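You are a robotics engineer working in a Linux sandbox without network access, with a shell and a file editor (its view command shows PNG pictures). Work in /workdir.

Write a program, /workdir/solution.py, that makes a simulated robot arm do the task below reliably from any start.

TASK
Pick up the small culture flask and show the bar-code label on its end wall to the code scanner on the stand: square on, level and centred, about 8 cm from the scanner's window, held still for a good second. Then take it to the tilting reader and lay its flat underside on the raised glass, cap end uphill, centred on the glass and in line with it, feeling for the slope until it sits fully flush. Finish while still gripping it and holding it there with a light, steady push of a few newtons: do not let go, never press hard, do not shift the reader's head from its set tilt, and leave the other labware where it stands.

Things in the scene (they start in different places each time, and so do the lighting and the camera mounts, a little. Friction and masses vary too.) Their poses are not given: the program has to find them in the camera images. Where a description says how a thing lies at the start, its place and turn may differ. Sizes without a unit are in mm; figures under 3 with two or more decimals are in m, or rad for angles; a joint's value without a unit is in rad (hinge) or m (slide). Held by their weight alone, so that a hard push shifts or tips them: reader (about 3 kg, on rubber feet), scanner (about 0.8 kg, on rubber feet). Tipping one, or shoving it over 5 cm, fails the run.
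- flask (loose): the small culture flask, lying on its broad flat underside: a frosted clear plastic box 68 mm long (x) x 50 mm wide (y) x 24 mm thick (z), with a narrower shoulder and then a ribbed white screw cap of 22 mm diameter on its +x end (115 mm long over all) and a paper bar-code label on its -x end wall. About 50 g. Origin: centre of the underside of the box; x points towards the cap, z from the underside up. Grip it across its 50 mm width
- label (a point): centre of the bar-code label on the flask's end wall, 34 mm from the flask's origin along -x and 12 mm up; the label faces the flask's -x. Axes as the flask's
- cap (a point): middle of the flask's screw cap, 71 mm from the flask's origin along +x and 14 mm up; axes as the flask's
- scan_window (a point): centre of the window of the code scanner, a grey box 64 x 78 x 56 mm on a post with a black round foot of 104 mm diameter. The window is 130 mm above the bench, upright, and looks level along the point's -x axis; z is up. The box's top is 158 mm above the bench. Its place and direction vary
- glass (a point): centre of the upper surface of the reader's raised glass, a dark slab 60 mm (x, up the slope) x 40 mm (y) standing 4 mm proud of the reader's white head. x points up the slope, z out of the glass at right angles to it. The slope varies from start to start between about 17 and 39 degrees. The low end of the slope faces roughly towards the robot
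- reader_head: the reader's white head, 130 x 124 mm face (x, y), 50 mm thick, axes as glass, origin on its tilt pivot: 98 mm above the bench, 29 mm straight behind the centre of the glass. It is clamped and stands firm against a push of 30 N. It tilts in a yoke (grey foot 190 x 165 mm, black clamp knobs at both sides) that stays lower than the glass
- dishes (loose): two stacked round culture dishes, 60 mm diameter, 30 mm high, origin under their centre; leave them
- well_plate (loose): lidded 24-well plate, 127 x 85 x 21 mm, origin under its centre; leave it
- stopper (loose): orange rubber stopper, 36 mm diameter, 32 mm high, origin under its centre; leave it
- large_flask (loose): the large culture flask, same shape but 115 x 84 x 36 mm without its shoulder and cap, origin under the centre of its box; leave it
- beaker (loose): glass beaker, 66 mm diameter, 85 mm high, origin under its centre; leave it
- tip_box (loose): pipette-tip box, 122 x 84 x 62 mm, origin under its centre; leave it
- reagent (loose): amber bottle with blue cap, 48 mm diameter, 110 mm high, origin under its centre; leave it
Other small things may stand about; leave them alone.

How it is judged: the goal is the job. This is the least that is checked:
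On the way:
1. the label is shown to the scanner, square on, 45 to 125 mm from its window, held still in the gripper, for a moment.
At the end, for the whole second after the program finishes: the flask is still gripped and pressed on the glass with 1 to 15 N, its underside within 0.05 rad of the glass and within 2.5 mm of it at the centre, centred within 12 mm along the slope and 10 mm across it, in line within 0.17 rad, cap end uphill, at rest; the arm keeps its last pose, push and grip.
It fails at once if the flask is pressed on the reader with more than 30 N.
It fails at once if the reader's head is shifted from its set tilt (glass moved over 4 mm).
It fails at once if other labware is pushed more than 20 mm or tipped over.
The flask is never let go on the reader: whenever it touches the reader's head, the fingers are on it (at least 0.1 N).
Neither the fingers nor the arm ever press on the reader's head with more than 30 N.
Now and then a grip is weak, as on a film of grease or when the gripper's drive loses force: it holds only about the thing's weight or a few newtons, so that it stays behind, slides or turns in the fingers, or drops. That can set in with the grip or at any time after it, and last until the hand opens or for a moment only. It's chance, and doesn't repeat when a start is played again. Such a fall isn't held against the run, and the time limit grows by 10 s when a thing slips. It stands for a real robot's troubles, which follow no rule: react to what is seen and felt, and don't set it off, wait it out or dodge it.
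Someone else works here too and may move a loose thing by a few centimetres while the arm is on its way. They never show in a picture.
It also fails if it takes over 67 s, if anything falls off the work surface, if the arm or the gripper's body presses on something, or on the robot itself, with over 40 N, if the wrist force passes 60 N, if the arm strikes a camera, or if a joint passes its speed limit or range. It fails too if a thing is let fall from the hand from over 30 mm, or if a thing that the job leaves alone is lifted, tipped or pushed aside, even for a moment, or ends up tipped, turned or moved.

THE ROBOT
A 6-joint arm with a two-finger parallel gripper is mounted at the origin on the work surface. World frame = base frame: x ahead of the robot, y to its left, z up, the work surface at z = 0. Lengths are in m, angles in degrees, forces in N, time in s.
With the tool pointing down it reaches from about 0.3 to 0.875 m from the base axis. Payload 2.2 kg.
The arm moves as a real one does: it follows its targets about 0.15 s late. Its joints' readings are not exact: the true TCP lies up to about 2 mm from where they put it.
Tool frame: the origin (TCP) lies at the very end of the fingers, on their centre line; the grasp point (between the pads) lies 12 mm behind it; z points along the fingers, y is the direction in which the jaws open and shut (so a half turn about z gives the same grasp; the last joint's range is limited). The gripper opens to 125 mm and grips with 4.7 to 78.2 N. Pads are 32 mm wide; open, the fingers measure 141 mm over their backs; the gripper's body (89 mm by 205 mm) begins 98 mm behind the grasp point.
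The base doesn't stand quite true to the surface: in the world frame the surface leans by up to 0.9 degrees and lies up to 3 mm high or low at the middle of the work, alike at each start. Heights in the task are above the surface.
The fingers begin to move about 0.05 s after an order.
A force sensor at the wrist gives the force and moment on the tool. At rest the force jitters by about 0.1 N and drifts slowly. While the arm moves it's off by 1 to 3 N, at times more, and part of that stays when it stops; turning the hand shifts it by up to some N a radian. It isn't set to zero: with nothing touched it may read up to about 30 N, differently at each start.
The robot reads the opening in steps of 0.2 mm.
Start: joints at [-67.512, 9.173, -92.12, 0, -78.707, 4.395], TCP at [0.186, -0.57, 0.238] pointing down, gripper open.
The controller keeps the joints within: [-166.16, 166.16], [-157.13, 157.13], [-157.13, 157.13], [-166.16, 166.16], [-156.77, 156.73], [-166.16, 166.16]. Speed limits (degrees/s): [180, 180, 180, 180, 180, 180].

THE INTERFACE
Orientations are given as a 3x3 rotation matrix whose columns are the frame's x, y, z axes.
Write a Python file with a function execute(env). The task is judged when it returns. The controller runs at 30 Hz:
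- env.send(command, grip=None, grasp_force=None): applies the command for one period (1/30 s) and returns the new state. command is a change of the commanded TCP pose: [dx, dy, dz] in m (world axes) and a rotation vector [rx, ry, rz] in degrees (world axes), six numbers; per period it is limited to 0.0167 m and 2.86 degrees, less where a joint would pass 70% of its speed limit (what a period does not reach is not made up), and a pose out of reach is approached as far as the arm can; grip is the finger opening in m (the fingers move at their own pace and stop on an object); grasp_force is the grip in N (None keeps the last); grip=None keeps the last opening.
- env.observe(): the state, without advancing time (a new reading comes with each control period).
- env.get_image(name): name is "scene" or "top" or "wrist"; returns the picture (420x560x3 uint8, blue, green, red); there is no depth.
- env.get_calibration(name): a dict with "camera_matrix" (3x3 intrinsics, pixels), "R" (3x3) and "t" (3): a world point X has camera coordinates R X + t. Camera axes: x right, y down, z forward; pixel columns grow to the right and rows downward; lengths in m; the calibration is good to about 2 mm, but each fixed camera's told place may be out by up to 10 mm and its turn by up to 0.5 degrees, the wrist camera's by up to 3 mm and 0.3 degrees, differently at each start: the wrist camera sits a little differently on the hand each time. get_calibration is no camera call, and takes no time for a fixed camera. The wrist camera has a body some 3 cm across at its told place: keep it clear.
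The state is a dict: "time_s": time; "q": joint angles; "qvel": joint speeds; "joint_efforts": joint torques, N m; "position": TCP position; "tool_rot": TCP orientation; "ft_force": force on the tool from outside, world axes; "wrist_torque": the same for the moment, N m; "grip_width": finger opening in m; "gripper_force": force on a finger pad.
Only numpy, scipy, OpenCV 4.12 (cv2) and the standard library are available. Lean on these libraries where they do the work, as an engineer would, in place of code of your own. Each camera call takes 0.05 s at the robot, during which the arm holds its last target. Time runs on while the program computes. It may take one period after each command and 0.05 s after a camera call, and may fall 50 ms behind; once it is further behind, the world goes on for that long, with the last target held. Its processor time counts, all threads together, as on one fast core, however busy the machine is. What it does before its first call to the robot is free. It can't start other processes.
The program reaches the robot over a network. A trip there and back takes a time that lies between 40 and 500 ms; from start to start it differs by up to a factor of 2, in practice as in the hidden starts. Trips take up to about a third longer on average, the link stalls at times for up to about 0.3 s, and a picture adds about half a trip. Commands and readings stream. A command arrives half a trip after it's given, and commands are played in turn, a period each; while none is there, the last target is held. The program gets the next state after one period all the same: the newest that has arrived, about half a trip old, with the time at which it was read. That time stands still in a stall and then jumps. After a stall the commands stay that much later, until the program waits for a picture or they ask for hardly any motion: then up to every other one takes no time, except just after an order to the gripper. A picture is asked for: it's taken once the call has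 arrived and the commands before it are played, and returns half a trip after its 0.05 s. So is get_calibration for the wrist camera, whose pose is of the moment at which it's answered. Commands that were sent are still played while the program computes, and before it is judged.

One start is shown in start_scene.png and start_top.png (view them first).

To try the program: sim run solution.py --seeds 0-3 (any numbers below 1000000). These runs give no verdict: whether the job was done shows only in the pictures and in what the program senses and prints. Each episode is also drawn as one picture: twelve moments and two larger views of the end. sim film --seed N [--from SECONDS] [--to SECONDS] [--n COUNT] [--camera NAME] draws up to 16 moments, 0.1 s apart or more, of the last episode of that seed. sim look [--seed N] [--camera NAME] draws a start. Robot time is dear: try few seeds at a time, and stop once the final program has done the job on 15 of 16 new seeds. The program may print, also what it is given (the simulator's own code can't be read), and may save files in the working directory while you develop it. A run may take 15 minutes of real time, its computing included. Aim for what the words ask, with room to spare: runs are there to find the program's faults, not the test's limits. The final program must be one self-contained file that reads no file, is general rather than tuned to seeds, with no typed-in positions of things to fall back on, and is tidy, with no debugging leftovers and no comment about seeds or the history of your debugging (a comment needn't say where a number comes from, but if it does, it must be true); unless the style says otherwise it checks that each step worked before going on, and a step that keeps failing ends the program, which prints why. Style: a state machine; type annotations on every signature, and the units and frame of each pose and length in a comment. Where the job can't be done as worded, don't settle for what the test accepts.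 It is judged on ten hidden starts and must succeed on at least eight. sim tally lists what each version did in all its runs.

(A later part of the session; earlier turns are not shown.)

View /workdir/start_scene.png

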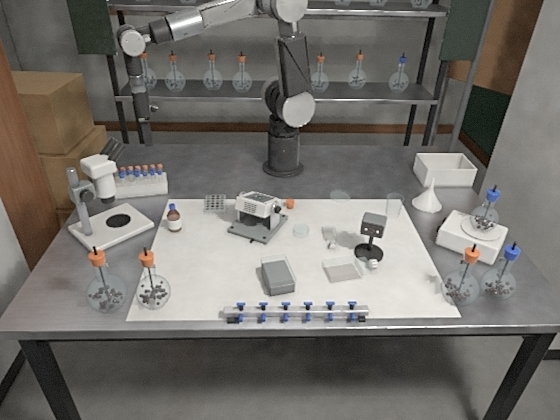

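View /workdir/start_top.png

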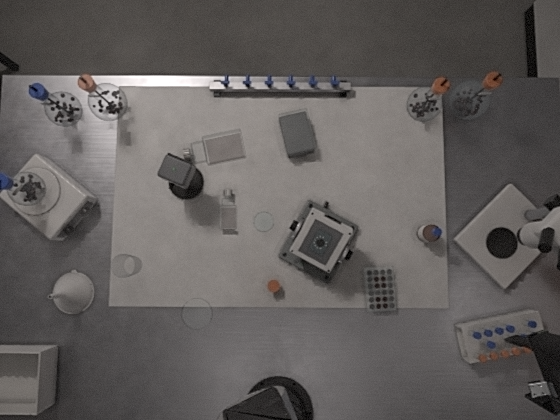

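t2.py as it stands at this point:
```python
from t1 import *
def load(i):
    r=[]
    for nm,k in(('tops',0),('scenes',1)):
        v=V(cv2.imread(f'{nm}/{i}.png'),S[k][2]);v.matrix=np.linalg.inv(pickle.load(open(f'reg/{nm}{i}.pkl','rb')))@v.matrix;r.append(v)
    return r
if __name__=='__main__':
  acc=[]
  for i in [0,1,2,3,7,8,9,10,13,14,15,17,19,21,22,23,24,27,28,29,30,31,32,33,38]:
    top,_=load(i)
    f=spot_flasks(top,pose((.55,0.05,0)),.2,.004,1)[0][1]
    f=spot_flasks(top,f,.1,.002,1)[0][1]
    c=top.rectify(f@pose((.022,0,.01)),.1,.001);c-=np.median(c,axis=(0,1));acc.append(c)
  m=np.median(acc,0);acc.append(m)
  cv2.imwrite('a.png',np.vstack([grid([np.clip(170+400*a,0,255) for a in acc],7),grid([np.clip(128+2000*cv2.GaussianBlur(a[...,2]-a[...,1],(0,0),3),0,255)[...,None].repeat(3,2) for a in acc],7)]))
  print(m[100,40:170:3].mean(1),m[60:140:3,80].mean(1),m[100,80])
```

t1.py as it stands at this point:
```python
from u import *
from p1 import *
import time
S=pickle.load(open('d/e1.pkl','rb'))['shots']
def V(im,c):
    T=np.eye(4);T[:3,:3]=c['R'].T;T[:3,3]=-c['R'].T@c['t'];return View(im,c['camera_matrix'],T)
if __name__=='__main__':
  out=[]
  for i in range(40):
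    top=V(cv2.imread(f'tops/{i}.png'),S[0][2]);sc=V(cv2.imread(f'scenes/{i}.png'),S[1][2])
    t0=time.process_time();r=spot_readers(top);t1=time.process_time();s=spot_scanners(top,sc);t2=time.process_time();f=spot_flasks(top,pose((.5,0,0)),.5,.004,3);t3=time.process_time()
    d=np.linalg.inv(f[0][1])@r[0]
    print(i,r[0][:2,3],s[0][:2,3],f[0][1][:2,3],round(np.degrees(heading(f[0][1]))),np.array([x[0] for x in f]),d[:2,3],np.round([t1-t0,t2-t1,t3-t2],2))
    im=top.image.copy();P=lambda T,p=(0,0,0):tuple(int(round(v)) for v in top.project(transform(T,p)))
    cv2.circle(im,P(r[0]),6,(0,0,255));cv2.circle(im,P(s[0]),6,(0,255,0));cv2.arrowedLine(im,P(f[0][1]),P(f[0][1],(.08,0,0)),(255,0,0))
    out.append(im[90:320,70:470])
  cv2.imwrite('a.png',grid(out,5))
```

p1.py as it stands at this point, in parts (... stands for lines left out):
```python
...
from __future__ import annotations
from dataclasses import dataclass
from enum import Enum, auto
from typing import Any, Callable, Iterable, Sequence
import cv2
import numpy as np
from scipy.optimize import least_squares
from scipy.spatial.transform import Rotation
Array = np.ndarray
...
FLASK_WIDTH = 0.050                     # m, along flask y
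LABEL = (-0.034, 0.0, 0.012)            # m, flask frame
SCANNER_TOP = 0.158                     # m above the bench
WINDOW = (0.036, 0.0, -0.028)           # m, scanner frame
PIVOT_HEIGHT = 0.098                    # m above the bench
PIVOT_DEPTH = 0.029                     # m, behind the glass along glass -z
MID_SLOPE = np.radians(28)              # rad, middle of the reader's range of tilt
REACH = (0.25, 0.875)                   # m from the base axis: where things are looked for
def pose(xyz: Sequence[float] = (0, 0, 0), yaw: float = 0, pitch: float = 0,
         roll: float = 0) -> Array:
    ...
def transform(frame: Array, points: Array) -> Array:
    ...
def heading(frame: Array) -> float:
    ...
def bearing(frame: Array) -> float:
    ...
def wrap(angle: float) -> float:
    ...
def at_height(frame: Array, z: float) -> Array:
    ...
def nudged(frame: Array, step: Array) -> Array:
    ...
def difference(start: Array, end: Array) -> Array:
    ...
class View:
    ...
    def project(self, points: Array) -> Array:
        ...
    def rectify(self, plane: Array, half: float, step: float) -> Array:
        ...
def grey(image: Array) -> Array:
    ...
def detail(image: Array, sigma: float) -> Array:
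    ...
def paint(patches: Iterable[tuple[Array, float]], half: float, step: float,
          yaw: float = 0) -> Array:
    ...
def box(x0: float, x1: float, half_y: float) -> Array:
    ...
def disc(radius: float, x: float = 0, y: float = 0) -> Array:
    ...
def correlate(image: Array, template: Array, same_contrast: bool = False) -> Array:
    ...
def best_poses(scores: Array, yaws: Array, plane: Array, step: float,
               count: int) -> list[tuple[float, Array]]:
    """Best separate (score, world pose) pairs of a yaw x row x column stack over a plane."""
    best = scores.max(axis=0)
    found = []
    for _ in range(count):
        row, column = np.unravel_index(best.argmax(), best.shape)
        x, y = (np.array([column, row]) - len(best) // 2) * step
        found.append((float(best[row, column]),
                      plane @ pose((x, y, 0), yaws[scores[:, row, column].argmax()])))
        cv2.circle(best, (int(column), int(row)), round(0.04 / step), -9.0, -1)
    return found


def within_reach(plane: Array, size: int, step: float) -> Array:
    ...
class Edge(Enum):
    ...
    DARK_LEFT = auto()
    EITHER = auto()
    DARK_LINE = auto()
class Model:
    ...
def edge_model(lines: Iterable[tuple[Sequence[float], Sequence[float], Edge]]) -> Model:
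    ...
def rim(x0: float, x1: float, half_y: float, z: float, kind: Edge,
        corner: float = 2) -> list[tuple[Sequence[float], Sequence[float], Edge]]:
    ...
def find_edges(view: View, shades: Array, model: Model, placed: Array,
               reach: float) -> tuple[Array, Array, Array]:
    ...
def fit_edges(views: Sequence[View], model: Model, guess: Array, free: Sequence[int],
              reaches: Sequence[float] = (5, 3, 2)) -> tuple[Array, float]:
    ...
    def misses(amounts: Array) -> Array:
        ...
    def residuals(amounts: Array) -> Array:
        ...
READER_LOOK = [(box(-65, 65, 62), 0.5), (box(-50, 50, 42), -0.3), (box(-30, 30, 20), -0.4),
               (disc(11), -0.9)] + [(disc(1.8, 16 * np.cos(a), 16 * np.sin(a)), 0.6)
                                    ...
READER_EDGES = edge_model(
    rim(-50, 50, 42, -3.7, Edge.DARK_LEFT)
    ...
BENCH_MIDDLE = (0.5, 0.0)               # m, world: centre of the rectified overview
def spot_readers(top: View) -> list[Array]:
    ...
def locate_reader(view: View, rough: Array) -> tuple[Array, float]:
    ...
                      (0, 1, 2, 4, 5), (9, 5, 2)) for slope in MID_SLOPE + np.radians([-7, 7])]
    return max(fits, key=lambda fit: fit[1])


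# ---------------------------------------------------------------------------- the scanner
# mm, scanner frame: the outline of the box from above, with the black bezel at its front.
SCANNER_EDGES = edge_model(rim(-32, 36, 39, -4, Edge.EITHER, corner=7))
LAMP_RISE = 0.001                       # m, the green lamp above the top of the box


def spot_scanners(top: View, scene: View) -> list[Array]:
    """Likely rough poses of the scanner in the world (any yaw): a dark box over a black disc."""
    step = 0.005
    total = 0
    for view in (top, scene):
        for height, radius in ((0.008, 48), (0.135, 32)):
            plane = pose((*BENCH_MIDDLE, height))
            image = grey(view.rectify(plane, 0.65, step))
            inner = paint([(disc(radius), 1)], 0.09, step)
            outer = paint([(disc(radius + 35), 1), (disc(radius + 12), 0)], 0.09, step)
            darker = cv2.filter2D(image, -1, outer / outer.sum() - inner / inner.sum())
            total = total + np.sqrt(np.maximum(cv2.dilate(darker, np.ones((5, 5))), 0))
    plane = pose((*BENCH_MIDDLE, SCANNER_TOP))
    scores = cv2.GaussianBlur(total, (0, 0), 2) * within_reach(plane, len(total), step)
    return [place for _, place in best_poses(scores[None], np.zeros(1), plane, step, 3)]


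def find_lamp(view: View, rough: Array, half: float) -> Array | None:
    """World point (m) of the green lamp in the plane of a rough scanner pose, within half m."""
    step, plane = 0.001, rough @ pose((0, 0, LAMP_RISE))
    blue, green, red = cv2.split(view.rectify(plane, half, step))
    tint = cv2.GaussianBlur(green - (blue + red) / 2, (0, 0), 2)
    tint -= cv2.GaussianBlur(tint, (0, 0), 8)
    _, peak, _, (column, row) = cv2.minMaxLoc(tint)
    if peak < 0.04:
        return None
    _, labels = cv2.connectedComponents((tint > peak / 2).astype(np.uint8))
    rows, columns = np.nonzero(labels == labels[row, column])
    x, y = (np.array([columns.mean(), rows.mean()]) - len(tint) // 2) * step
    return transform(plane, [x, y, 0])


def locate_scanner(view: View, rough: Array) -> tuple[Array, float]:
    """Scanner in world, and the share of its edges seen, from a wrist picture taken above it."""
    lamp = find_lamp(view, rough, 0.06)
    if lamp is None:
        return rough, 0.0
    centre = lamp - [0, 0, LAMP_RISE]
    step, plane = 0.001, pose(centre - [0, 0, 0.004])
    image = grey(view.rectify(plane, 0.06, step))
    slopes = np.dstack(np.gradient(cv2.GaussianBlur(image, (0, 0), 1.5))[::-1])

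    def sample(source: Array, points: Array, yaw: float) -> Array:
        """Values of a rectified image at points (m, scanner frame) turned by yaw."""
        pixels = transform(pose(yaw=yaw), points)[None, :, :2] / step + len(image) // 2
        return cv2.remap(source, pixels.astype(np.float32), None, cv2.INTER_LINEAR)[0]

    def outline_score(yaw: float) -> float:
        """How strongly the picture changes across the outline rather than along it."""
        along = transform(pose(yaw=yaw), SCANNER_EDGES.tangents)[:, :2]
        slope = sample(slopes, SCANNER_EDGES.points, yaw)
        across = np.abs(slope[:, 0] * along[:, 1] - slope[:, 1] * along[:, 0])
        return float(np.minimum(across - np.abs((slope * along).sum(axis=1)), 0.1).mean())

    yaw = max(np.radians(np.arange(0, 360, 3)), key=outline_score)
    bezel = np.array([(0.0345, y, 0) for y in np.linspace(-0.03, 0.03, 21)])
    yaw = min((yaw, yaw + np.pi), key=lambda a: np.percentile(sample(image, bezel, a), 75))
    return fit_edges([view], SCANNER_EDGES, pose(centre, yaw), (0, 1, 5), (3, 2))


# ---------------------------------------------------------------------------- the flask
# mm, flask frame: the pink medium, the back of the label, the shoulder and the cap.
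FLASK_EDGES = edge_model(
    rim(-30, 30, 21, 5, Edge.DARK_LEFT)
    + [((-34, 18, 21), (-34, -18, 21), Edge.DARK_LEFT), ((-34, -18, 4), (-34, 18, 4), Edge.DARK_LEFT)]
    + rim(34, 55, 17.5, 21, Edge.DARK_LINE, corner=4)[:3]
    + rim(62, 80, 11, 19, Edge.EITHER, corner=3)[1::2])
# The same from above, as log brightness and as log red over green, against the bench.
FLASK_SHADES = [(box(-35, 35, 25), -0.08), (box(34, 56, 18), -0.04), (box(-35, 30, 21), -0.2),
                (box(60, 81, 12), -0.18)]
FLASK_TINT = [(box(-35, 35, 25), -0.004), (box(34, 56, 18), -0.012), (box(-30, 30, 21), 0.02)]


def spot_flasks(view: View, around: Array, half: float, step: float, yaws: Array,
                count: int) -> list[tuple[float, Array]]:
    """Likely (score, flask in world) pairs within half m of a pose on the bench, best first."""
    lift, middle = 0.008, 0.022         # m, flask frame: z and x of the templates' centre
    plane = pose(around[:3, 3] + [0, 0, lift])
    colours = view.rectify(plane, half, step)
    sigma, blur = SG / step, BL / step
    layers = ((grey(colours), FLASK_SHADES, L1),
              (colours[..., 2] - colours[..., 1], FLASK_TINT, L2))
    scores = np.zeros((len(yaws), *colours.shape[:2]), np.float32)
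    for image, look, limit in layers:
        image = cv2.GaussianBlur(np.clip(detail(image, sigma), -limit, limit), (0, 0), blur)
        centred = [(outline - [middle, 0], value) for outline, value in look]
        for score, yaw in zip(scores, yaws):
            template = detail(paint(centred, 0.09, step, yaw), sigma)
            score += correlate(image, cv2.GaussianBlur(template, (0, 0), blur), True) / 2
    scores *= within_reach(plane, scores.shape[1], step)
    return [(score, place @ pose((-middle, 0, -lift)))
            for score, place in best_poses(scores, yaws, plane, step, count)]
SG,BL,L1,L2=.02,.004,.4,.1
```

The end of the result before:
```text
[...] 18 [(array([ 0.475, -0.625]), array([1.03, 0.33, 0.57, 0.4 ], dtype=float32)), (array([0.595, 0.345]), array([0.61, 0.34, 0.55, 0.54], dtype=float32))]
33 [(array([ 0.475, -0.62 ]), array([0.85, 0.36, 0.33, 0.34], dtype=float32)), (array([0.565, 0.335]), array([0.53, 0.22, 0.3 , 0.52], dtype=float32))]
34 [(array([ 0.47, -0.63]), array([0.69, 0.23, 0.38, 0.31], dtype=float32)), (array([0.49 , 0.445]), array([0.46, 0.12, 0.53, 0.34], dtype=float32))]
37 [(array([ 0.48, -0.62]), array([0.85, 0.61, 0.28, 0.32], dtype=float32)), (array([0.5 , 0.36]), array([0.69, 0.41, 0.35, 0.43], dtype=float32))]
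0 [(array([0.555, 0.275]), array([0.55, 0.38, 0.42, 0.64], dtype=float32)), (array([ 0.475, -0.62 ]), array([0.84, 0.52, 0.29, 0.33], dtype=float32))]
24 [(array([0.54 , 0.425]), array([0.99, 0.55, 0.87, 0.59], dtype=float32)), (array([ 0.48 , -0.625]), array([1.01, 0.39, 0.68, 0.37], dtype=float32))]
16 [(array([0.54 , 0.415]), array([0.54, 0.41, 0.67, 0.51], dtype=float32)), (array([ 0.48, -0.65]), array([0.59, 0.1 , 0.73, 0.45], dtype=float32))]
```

```bash
cd /workdir; python3 - <<'E'
s=open('p1.py').read()
s=s.replace("SG,BL,L1,L2=.02,.004,.4,.1\n","").replace("SG / step, BL / step","0.027 / step, 0.004 / step").replace("FLASK_SHADES, L1)","FLASK_SHADES, 0.3)").replace("FLASK_TINT, L2)","FLASK_TINT, 0.1)")
a=s.index('def spot_scanners');b=s.index('def find_lamp')
s=s[:a]+'''def scanner_likeness(view: View, rough: Array) -> float:
    """How well a fixed camera's picture shows the scanner's dark shape near a rough world pose."""
    half, slack = 42, 8                 # pixels
    middle = view.project(transform(rough, [0, 0, -SCANNER_TOP / 2]))
    template = np.zeros((2 * half + 1,) * 2, np.float32)
    for radius, low, high, shade in SCANNER_PARTS:
        corners = [(*xy, z / 1000 - SCANNER_TOP) for xy in disc(radius) for z in (low, high)]
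        pixels = (view.project(transform(rough, corners)) - middle + half) * 16
        cv2.fillConvexPoly(template, cv2.convexHull(pixels.astype(np.int32)), shade, shift=4)
    patch = cv2.getRectSubPix(view.image, (2 * (half + slack) + 1,) * 2, tuple(middle))
    image = cv2.GaussianBlur(detail(np.log(grey(patch.astype(np.float32)) + 8), 6), (0, 0), 1.5)
    scores = correlate(image, cv2.GaussianBlur(detail(template, 6), (0, 0), 1.5))
    return float(scores[half:-half, half:-half].max())


def spot_scanners(top: View, scene: View) -> list[Array]:
    """Likely rough poses of the scanner in the world (yaw unknown), best first."""
    step = 0.005
    total = 0
    for view in (top, scene):
        for radius, low, high, _ in SCANNER_PARTS[::2]:
            image = grey(view.rectify(pose((*BENCH_MIDDLE, (low + high) / 2000)), 0.65, step))
            inner = paint([(disc(radius - 5), 1)], 0.09, step)
            outer = paint([(disc(radius + 30), 1), (disc(radius + 8), 0)], 0.09, step)
            darker = cv2.filter2D(image, -1, outer / outer.sum() - inner / inner.sum())
            total = total + np.sqrt(np.maximum(cv2.dilate(darker, np.ones((5, 5))), 0))
    plane = pose((*BENCH_MIDDLE, SCANNER_TOP))
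    scores = cv2.GaussianBlur(total, (0, 0), 2) * within_reach(plane, len(total), step)
    found = [place for _, place in best_poses(scores[None], np.zeros(1), plane, step, 8)]
    return sorted(found, key=lambda place: -scanner_likeness(top, place)
                  - scanner_likeness(scene, place))[:3]


'''+s[b:]
s=s.replace("LAMP_RISE = 0.001 ","""# Foot, post and box as upright cylinders: radius, from and to height (mm), log brightness.
SCANNER_PARTS = ((52, 0, 12, -1.0), (7, 12, 102, -1.0), (39, 102, 158, -0.7))
LAMP_RISE = 0.001 """).replace("round(0.04 / step), -9.0","round(0.055 / step), -9.0")
open('p1.py','w').write(s)
E
cat > t5.py <<'E'
from t2 import *
for i in range(40):
  top,scene=load(i);f=spot_flasks(top,pose((.5,0,0)),.5,.005,np.radians(np.arange(0,360,12)),3)
  print(i,*[(s[:2,3].round(2).tolist(),round(scanner_likeness(top,s),2),round(scanner_likeness(scene,s),2)) for s in spot_scanners(top,scene)[:2]],f[0][1][:2,3],round(f[0][0],2),round(f[1][0],2))
E
python3 t5.py
cat > t6.py <<'E'
from t1 import *
S2=pickle.load(open('d/e2.pkl','rb'))['shots']
W=[V(s[1],s[2]) for s in S2];W1=[V(s[1],s[2]) for s in S]
def show(T):return np.r_[T[:3,3]*1000,Rotation.from_matrix(T[:3,:3]).as_euler('ZYX',degrees=True)].round(2)
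if __name__=='__main__':
  r=spot_readers(W1[0])[0]
  for v in W[:3]+[W1[4],W1[3]]:
    t=time.process_time();g,q=locate_reader(v,r);print(show(g),q,time.process_time()-t)
  for vs in (W[:3],W[1:3],W[0:3:2]):g,q=fit_edges(vs,READER_EDGES,g,range(6));print(show(g),q)
  s=spot_scanners(W1[0],W1[1])[0]
  for v in (W[3],W1[6],W[4]):
    t=time.process_time();g,q=locate_scanner(v,s);print(show(g),q,time.process_time()-t)
  f0=pose((.5462,.0777,.0013),np.radians(12))
  for v in W[3:10]+[W1[5],W1[6],W1[4]]:
    t=time.process_time();c=spot_flasks(v,f0@pose((.02,.01,0)),.15,.003,np.radians(np.arange(0,360,8)),2);t=time.process_time()-t
    g,q=fit_edges([v],FLASK_EDGES,c[0][1],(0,1,5),(7,4,2));print(c[0][0],c[1][0],show(c[0][1]),show(g),q,t)
  vs=W[3:10]+[W1[5],W1[6]]
  g,q=fit_edges(vs,FLASK_EDGES,g,(0,1,5));M=FLASK_EDGES
  key=[tuple(np.r_[t.round(),(p*1000*(1-abs(t))).round(1)]) for p,t in zip(M.points,M.tangents)]
  Ts=[g]*len(vs)
  tool=lambda s:np.block([[s['tool_rot'],s['position'][:,None]],[np.array([[0,0,0,1]])]])
  H=np.linalg.inv(tool(S2[9][3]))@g
  for i in range(9,16):
    T=tool(S2[i][3])@H;g2,q=fit_edges([W[i]],M,T,(0,2,4));print(i,difference(T,g2)*[1e3,1e3,1e3,57,57,57],q)
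    if 9<i<14:vs.append(W[i]);Ts.append(T)
  for k in dict.fromkeys(key):
    m=np.array([x==k for x in key]);o=[]
    for v,T in zip(vs,Ts):
      px,ac,w=find_edges(v,cv2.GaussianBlur(grey(v.image.astype('f')),(0,0),.6),M,T,3)
      o.append(np.median(((px-v.project(transform(T,M.points)))*ac).sum(1)[m]) if w[m].mean()>.3 else np.nan)
    print(np.array(k),np.round(o,1))
E
python3 t6.py
```

```text
0 ([0.55, 0.28], 0.69, 0.71) ([0.59, 0.32], 0.61, 0.62) [0.5535 0.0754] 0.85 0.66
1 ([0.52, 0.51], 0.39, 0.67) ([0.52, 0.46], 0.33, 0.65) [0.5222 0.1229] 0.82 0.65
2 ([0.54, 0.39], 0.65, 0.69) ([0.56, 0.44], 0.6, 0.66) [ 0.599  -0.0059] 0.83 0.68
3 ([0.52, 0.38], 0.73, 0.66) ([0.48, -0.62], 0.32, 0.41) [0.639  0.0891] 0.87 0.73
4 ([0.52, 0.38], 0.7, 0.75) ([0.47, -0.62], 0.36, 0.45) [0.758 0.28 ] 0.61 0.59
5 ([0.57, 0.29], 0.71, 0.65) ([0.6, 0.34], 0.66, 0.62) [ 0.6072 -0.0271] 0.64 0.53
6 ([0.55, 0.38], 0.71, 0.75) ([0.58, 0.42], 0.66, 0.55) [ 0.4427 -0.0931] 0.68 0.57
7 ([0.54, 0.42], 0.54, 0.69) ([0.54, 0.47], 0.28, 0.7) [0.564  0.0141] 0.86 0.65
8 ([0.56, 0.28], 0.7, 0.66) ([0.6, 0.32], 0.69, 0.63) [0.4932 0.0859] 0.79 0.6
9 ([0.56, 0.49], 0.5, 0.68) ([0.56, 0.44], 0.39, 0.66) [0.7073 0.0519] 0.81 0.68
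10 ([0.58, 0.38], 0.61, 0.7) ([0.47, -0.62], 0.43, 0.49) [0.5799 0.0339] 0.76 0.58
11 ([0.52, 0.28], 0.72, 0.82) ([0.56, 0.3], 0.73, 0.67) [ 0.5435 -0.0454] 0.62 0.56
12 ([0.55, 0.34], 0.73, 0.83) ([0.58, 0.38], 0.69, 0.74) [0.544  0.1741] 0.76 0.54
13 ([0.5, 0.36], 0.68, 0.7) ([0.51, 0.41], 0.67, 0.69) [0.5982 0.1109] 0.73 0.55
14 ([0.52, 0.52], 0.55, 0.42) ([0.47, -0.62], 0.48, 0.36) [0.5622 0.0179] 0.68 0.59
15 ([0.49, 0.37], 0.72, 0.72) ([0.48, 0.42], 0.37, 0.61) [0.6072 0.0029] 0.8 0.6
16 ([0.54, 0.42], 0.54, 0.67) ([0.55, 0.48], 0.53, 0.65) [0.629  0.0741] 0.79 0.59
17 ([0.54, 0.34], 0.72, 0.67) ([0.36, 0.42], 0.29, 0.52) [0.6982 0.1509] 0.81 0.66
18 ([0.6, 0.34], 0.75, 0.73) ([0.64, 0.37], 0.52, 0.58) [0.5622 0.1421] 0.6 0.53
19 ([0.6, 0.32], 0.77, 0.82) ([0.48, -0.65], 0.46, 0.42) [0.5522 0.0829] 0.83 0.64
20 ([0.47, 0.35], 0.69, 0.78) ([0.42, 0.34], 0.19, 0.82) [0.434  0.0891] 0.83 0.56
21 ([0.64, 0.33], 0.7, 0.8) ([0.58, 0.32], 0.29, 0.83) [ 0.5285 -0.0054] 0.74 0.61
22 ([0.54, 0.36], 0.64, 0.71) ([0.58, 0.39], 0.72, 0.6) [0.6322 0.0929] 0.84 0.65
23 ([0.6, 0.28], 0.57, 0.84) ([0.56, 0.32], 0.25, 0.84) [0.4673 0.0169] 0.87 0.66
24 ([0.55, 0.48], 0.55, 0.7) ([0.54, 0.42], 0.5, 0.7) [0.5449 0.1511] 0.81 0.61
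25 ([0.52, 0.38], 0.43, 0.71) ([0.5, 0.43], 0.12, 0.71) [ 0.6882 -0.0191] 0.69 0.59
26 ([0.5, 0.32], 0.71, 0.73) ([0.48, -0.62], 0.32, 0.39) [0.5999 0.0561] 0.73 0.59
27 ([0.5, 0.36], 0.72, 0.73) ([0.55, 0.38], 0.74, 0.58) [0.533 0.16 ] 0.73 0.59
28 ([0.55, 0.36], 0.73, 0.74) ([0.59, 0.4], 0.75, 0.65) [0.5299 0.1511] 0.79 0.63
29 ([0.44, 0.32], 0.72, 0.65) ([0.46, 0.36], 0.53, 0.63) [0.5735 0.1654] 0.77 0.61
30 ([0.62, 0.33], 0.74, 0.84) ([0.48, -0.64], 0.46, 0.49) [0.6285 0.0654] 0.84 0.66
31 ([0.44, 0.34], 0.68, 0.77) ([0.39, 0.34], 0.24, 0.8) [0.6135 0.0096] 0.72 0.58
32 ([0.58, 0.42], 0.69, 0.72) ([0.58, 0.36], 0.61, 0.71) [0.4385 0.1596] 0.86 0.7
33 ([0.56, 0.32], 0.7, 0.74) ([0.74, -0.09], 0.62, 0.41) [0.5427 0.0369] 0.84 0.73
34 ([0.49, 0.44], 0.69, 0.69) ([0.74, -0.06], 0.62, 0.3) [0.5735 0.0646] 0.57 0.52
35 ([0.52, 0.3], 0.73, 0.72) ([0.47, -0.62], 0.37, 0.44) [0.578 0.02 ] 0.63 0.54
36 ([0.5, 0.28], 0.7, 0.64) ([0.44, 0.27], 0.08, 0.66) [0.5372 0.0029] 0.77 0.62
37 ([0.5, 0.42], 0.72, 0.53) ([0.5, 0.36], 0.65, 0.53) [0.584  0.0041] 0.8 0.63
38 ([0.44, 0.39], 0.69, 0.71) ([0.46, 0.44], 0.51, 0.64) [0.5385 0.0646] 0.75 0.61
39 ([0.6, 0.32], 0.7, 0.81) ([0.64, 0.34], 0.74, 0.73) [0.5982 0.1159] 0.76 0.59
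[ 525.28 -355.18  124.4   -42.42  -34.85    1.4 ] 1.0 0.3298320969999997
[ 524.69 -355.4   123.87  -42.43  -35.06    1.38] 1.0 0.3387397599999997
[ 525.1  -355.85  124.49  -42.29  -34.15   -1.59] 1.0 0.3216666429999999
[ 524.95 -357.33  123.31  -42.32  -34.06   -1.29] 0.9907407407407407 0.32513042300000006
[ 526.37 -354.95  121.62  -42.33  -33.83    1.34] 0.9259259259259259 0.25729078399999983
[ 525.2  -355.5   123.46  -42.38  -34.07   -0.55] 0.9567901234567902
[ 524.98 -355.62  123.23  -42.46  -33.99   -0.36] 0.9861111111111112
[ 525.1  -355.73  124.16  -42.52  -34.08   -0.41] 0.8796296296296297
[556.72 294.71 158.   -23.81   0.     0.  ] 0.7931034482758621 0.05260403499999988
[555.84 293.82 158.   -24.02   0.     0.  ] 0.9482758620689655 0.04214977899999983
[552.23 295.9  158.   -24.38   0.     0.  ] 0.9655172413793104 0.05180595300000057
0.7555902004241943 0.5850077867507935 [547.9   79.58   1.3    8.     0.     0.  ] [547.73  79.91   1.3   12.86   0.     0.  ] 0.6904761904761905 0.35484195799999974
0.6555343866348267 0.508029043674469 [547.9   79.58   1.3    8.     0.     0.  ] [546.13  77.79   1.3   13.45   0.     0.  ] 0.6190476190476191 0.3505710750000004
0.8045772314071655 0.622583270072937 [547.9   76.58   1.3    8.     0.     0.  ] [546.85  76.66   1.3   12.98   0.     0.  ] 0.7619047619047619 0.38291279199999995
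0.704666256904602 0.4535943865776062 [547.9   76.58   1.3    8.     0.     0.  ] [547.07  76.96   1.3   12.67   0.     0.  ] 0.6785714285714286 0.3585112009999998
0.5188072919845581 0.3160661458969116 [547.9   79.58   1.3    8.     0.     0.  ] [547.26  77.08   1.3   12.78   0.     0.  ] 0.7142857142857143 0.46417431099999984
0.41220521926879883 0.34168726205825806 [547.9   76.58   1.3    8.     0.     0.  ] [547.55  77.12   1.3   12.68   0.     0.  ] 0.7142857142857143 0.502466954
0.3452361822128296 0.3377627730369568 [595.68  24.59   1.3  120.     0.     0.  ] [596.37  25.15   1.3  125.35   0.     0.  ] 0.07142857142857142 0.4671389650000002
0.8514478206634521 0.6876571178436279 [547.9   76.58   1.3    8.     0.     0.  ] [546.64  77.33   1.3   12.53   0.     0.  ] 0.7857142857142857 0.335576369
0.7844747304916382 0.6143711805343628 [545.54  79.58   1.3   16.     0.     0.  ] [546.75  78.89   1.3   12.77   0.     0.  ] 0.7142857142857143 0.3627141619999996
0.8252191543579102 0.6515727043151855 [544.9   73.58   1.3    8.     0.     0.  ] [546.85  76.53   1.3   12.27   0.     0.  ] 0.5714285714285714 0.35907528899999974
9 [ 0.9515  0.      1.7281 -0.      0.2968 -0.    ] 0.6071428571428571
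10 [ 0.4182  0.     -0.0803  0.      0.3628  0.    ] 0.7857142857142857
11 [-0.5943  0.     -1.5184 -0.      2.5527 -0.    ] 0.7619047619047619
12 [-0.3982 -0.     -1.2538  0.      2.3821  0.    ] 0.6785714285714286
13 [-0.6697  0.     -1.8143  0.      2.6711 -0.    ] 0.75
14 [ 0.5956  0.      1.133  -0.      1.726   0.    ] 0.6904761904761905
15 [-0.1965  0.     -0.251   0.      4.2802  0.    ] 0.5714285714285714
[  1.   0.   0.  -0. -21.   5.] [-2.  -1.   0.2  0.1  0.2  0.2 -0.3 -0.4 -1.2 -0.4 -0.7 -0.6 -0.7]
[ 0.  1.  0. 30. -0.  5.] [ nan  0.8  3.1 -1.3  0.7  0.6  1.5 -0.5 -0.3  1.7  nan  0.5  nan]
[-1.  0.  0.  0. 21.  5.] [ 2.3  0.6 -0.5 -0.1 -0.2 -0.2  0.3  0.1  1.4  0.3  0.3  0.3  0.3]
[  0.  -1.   0. -30.   0.   5.] [ nan  0.3  nan  nan  1.3  0.6  0.5  nan  nan -0.3  0.5  nan  0.5]
[  0.  -1.   0. -34.   0.  21.] [-0.8  0.8  0.   0.1  0.7  0.4  0.1 -0.  -0.1  0.4  0.4 -0.5  0.7]
[  0.   1.   0. -34.  -0.   4.] [-2.5  0.1  0.2  nan  nan  1.   0.9  1.7  1.1  0.8 -0.2  nan -0.2]
[  1.    0.    0.    0.  -17.5  21. ] [-2.9 -2.4 -0.  -0.1 -0.3  0.5  0.6 -0.4 -1.4 -0.1 -1.4 -1.  -1.5]
[ 0.  1.  0. 55. -0. 21.] [ 0.6  nan -0.5 -0.4 -0.2  0.9  1.  -0.9 -0.5  1.   1.2  1.3  1.3]
[-1.   0.   0.   0.  17.5 21. ] [ nan  2.5 -0.2 -0.2  0.1  0.  -0.2 -0.1  nan -0.1 -0.  -0.1 -0. ]
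[ 0.  1.  0. 80. -0. 19.] [ 1.2 -1.2  0.9  0.7  1.   2.3  2.4  0.5  1.   1.4  1.   2.4  2.9]
[ 0. -1.  0. 62.  0. 19.] [-0.9  0.5  0.9  0.7  0.4 -0.9 -1.1  0.4  0.  -0.4 -1.1 -1.1 -1.5]
```

```bash
cd /workdir; python3 - <<'E'
s=open('p1.py').read()
a=s.index('FLASK_EDGES =');b=s.index('# The same from above')
s=s[:a]+'''FLASK_EDGES = edge_model(
    rim(-30.3, 30.3, 20.8, 5, Edge.DARK_LEFT)
    + [((-34.2, 18, 21), (-34.2, -18, 21), Edge.DARK_LEFT), ((-34, -18, 4), (-34, 18, 4), Edge.DARK_LEFT)]
    + rim(34, 55.8, 17.3, 21, Edge.DARK_LINE, corner=4)[:3]
    + rim(62.8, 81, 11, 21, Edge.EITHER, corner=3)[1::2]
    + [((64, 11.2 * np.sin(a), 14 + 11.2 * np.cos(a)), (80, 11.2 * np.sin(a), 14 + 11.2 * np.cos(a)),
        Edge.DARK_LINE) for a in np.radians([-54, -18, 18, 54])])
'''+s[b:]
open('p1.py','w').write(s)
t=open('t6.py').read()
a=t.index("  r=spot_readers");b=t.index("  f0=pose")
t=t[:a]+t[b:]
t=t.replace("for v in W[3:10]+[W1[5],W1[6],W1[4]]","for v in W[5:8]").replace("vs=W[3:10]+[W1[5],W1[6]]","vs=W[5:10]")
t+='''
  o=[]
  for v,T in list(zip(vs,Ts))[1:]:
    im=cv2.resize(v.image[90:320,240:380],None,fx=3.5,fy=3.5,interpolation=cv2.INTER_CUBIC)
    for p in v.project(transform(T,M.points)):cv2.circle(im,tuple(((p-[240,90]+.5)*3.5-.5).round().astype(int)),1,(0,0,255),-1)
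    o.append(im)
  cv2.imwrite('a.png',grid(o,4))
'''
open('t6.py','w').write(t)
E
python3 t6.py
```

View /workdir/a.png

```text
0.8045772314071655 0.622583270072937 [547.9   76.58   1.3    8.     0.     0.  ] [547.17  76.74   1.3   12.43   0.     0.  ] 0.65 0.598193685
0.704666256904602 0.4535943865776062 [547.9   76.58   1.3    8.     0.     0.  ] [546.81  76.3    1.3    8.06   0.     0.  ] 0.37 0.5824795090000001
0.5188072919845581 0.3160661458969116 [547.9   79.58   1.3    8.     0.     0.  ] [546.9   77.05   1.3   12.51   0.     0.  ] 0.7 0.51369943
9 [ 0.7669 -0.      1.1334 -0.     -1.4511 -0.    ] 0.71
10 [ 0.6482  0.      0.8538  0.     -1.5084  0.    ] 0.81
11 [-0.5162  0.     -0.9092  0.      0.5513 -0.    ] 0.77
12 [-0.1393 -0.     -1.1554  0.      0.1596  0.    ] 0.69
13 [-0.3297  0.     -0.5813  0.      0.5771 -0.    ] 0.77
14 [0.124  0.     0.0146 0.     1.2127 0.    ] 0.81
15 [-0.0106 -0.     -0.2633  0.      1.9705 -0.    ] 0.72
[  1.    0.    0.   -0.  -20.8   5. ] [ 0.3  0.3  0.3  0.4 -0.2 -0.2 -0.5 -0.3 -0.4]
[ 0.   1.   0.  30.3 -0.   5. ] [ 3.  -1.6  0.4  0.1  1.   1.4  nan  0.   nan]
[-1.   0.   0.   0.  20.8  5. ] [-0.3  0.1  0.3  0.3  0.7  0.7  0.7  0.7  0.8]
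[  0.   -1.    0.  -30.3   0.    5. ] [ nan  nan  0.9  0.1  0.1 -0.8  0.1  nan  0. ]
[  0.   -1.    0.  -34.2   0.   21. ] [-0.1  0.   0.4  0.  -0.1  0.1  0.1 -0.9  0.3]
[  0.   1.   0. -34.  -0.   4.] [ 0.2  nan  nan  1.   0.9  0.8 -0.2  nan -0.2]
[  1.    0.    0.    0.  -17.3  21. ] [-0.  -0.1 -0.3  0.5  0.6 -0.1 -1.5 -1.  -1.5]
[ 0.   1.   0.  55.8 -0.  21. ] [-1.2 -1.3 -1.3 -0.4 -0.5 -0.4 -0.2 -0.1 -0.1]
[-1.   0.   0.   0.  17.3 21. ] [0.  0.2 0.8 0.8 0.4 0.5 0.6 0.5 0.6]
[ 0.  1.  0. 81. -0. 21.] [-0.1 -0.5 -0.6  0.4  0.8 -0.6  0.6  0.6  1. ]
[ 0.  -1.   0.  62.8  0.  21. ] [ 0.8  0.1  0.9  0.4 -0.   0.5  0.   0.  -0.4]
[ 1.   0.   0.   0.  -9.1 20.6] [1.7 1.9 1.8 1.9 2.6 2.  1.  0.2 0.2]
[ 1.   0.   0.   0.  -3.5 24.7] [ 0.4 -0.  -0.2 -0.1  0.7  0.6 -0.1 -0.5 -0.5]
[ 1.   0.   0.   0.   3.5 24.7] [ 0.3 -0.2 -0.3 -0.1  0.8  0.7 -0.  -0.2 -0.2]
[ 1.   0.   0.   0.   9.1 20.6] [ 0.3 -0.1 -0.  -0.   0.9  0.8  0.3  0.4  0.3]
```

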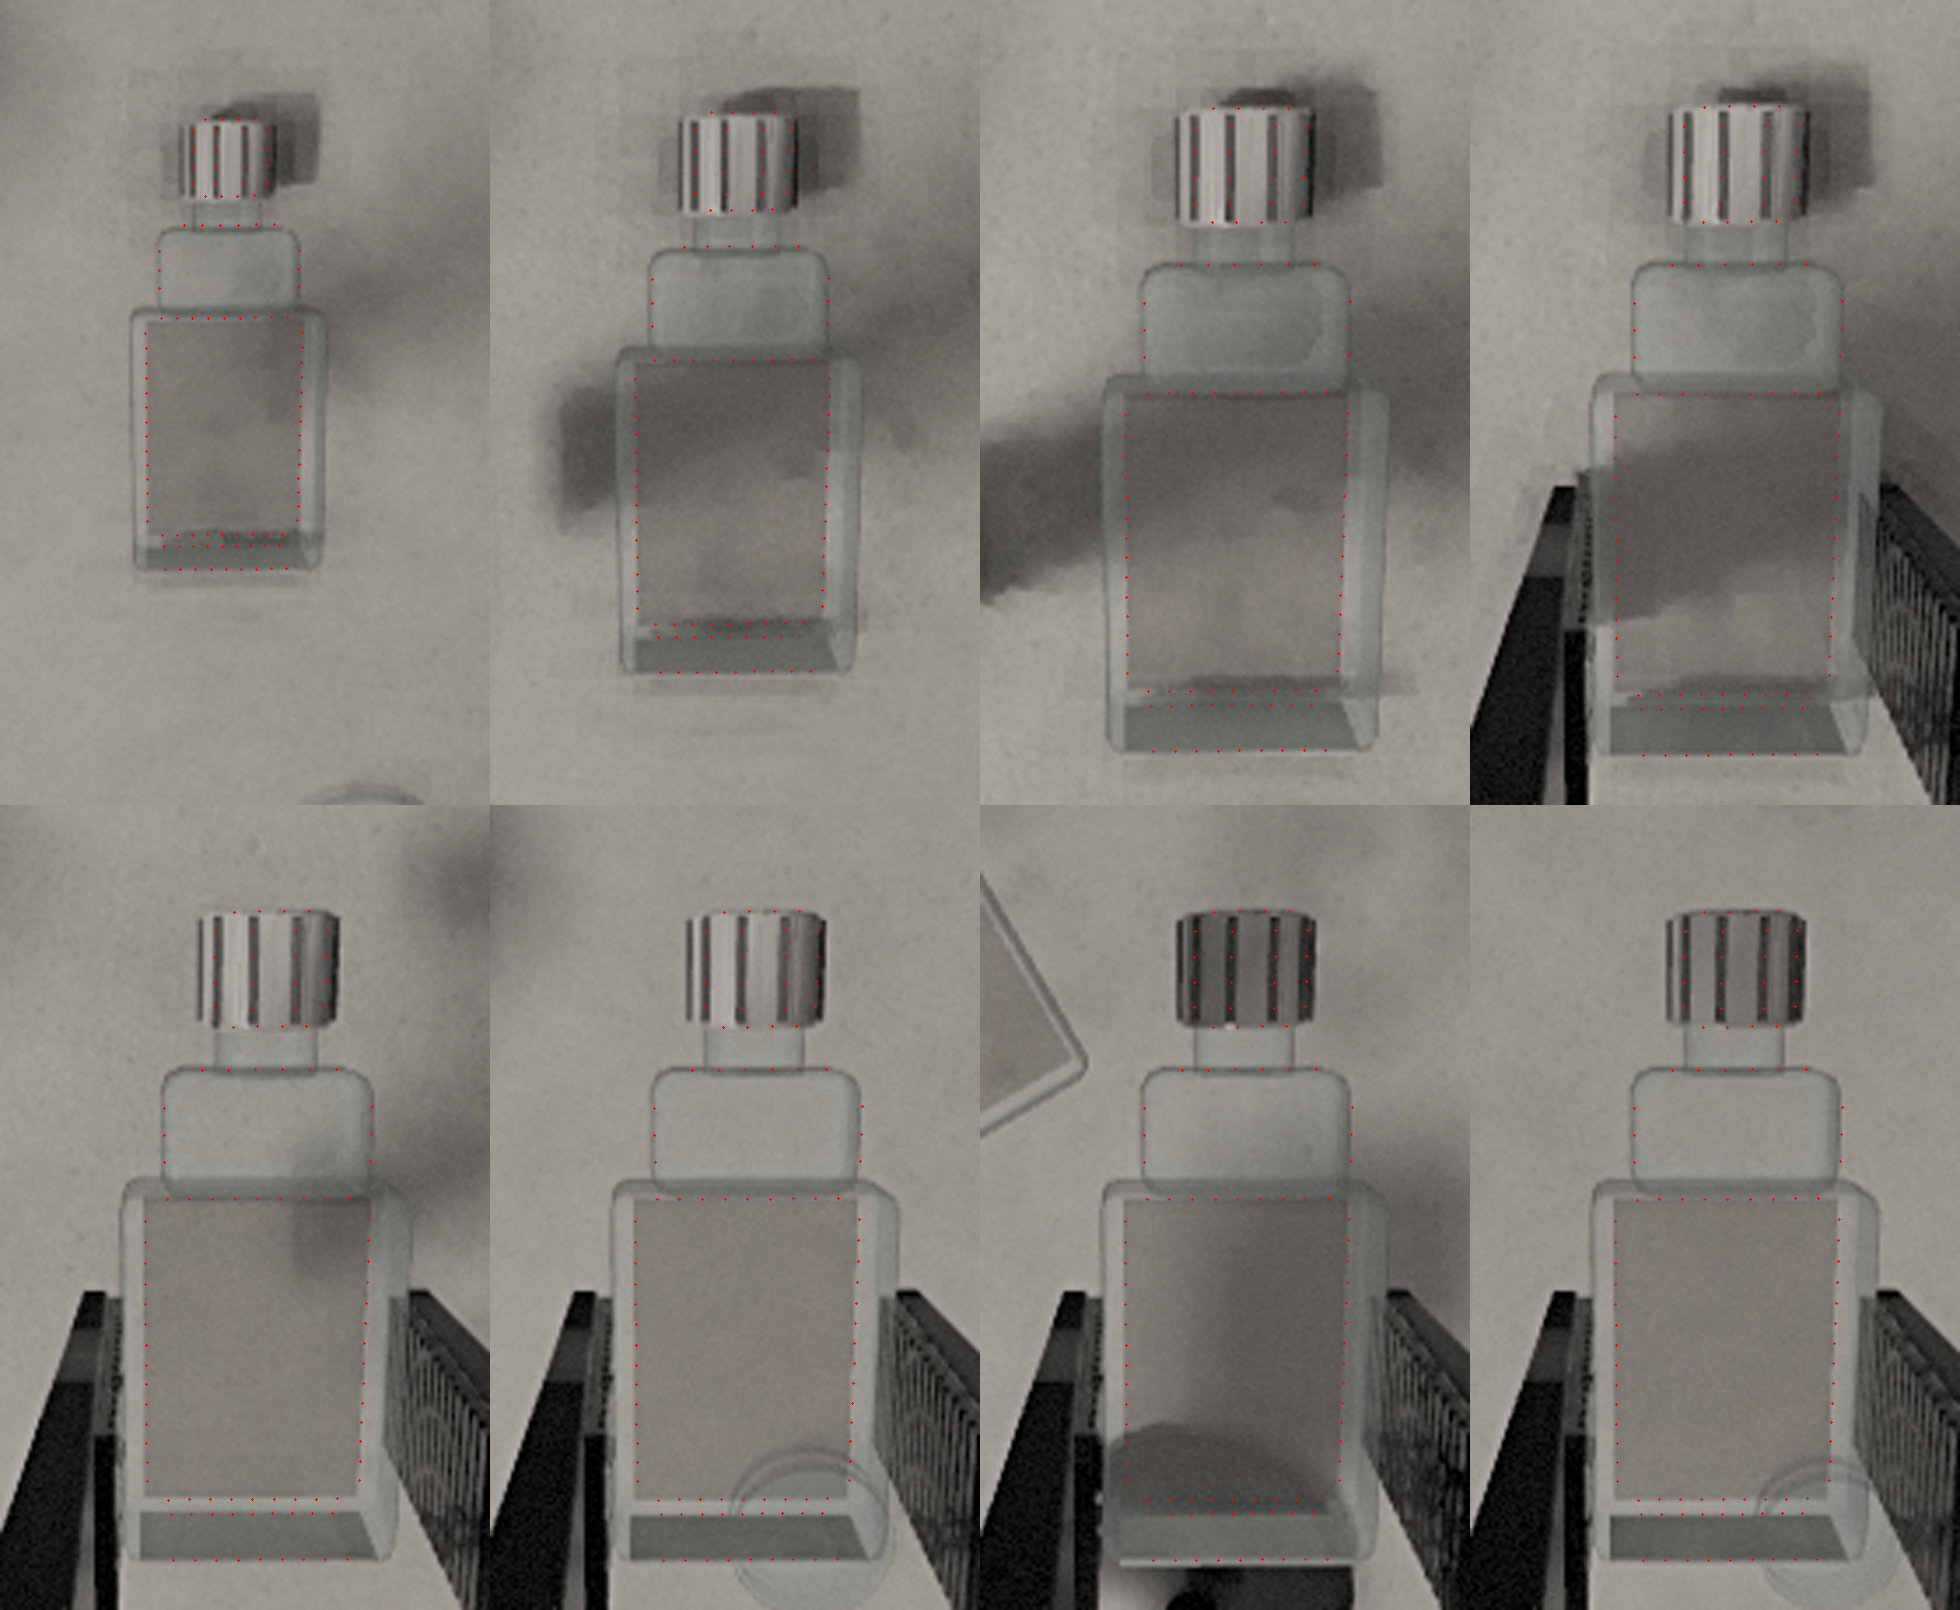

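```bash
cd /workdir; sim film --seed 0 --from 19 --to 32 --n 2 --camera scene; cat > t7.py <<'E'
from t6 import *
g=pose((.5251,-.3557,.1235),*np.radians([-42.4,-34.05,-.4]))
piv=pose(transform(g,(0,0,-.029)),heading(g))
o=[]
for v in (W[1],W[2],W1[4],W1[3]):
  c=v.project(piv[:3,3]);x0,y0=int(c[0]-120),max(int(c[1]-100),0);x0=min(max(x0,0),320)
  im=cv2.resize(v.image[y0:y0+200,x0:x0+240],None,fx=4,fy=4,interpolation=cv2.INTER_CUBIC)
  for r,y,col in((.032,.076,(0,0,255)),(.015,.092,(0,255,0))):
    P=[(r*np.cos(a),s*y,r*np.sin(a)) for a in np.linspace(0,6.28,40) for s in(1,-1)]
    for p in v.project(transform(piv,P)):cv2.circle(im,tuple(((p-[x0,y0]+.5)*4-.5).round().astype(int)),1,col,-1)
  o.append(im)
o+=[cv2.resize(W[i].image[200:400,x:x+240],None,fx=4,fy=4,interpolation=cv2.INTER_CUBIC)*2 for i,x in((8,0),(9,320))]
cv2.imwrite('a.png',grid(o,2))
E
python3 t7.py; ls -t pics | head -1
```

View /workdir/a.png

```text
picture: /workdir/pics/part_0_0.png
part_0_0.png
```

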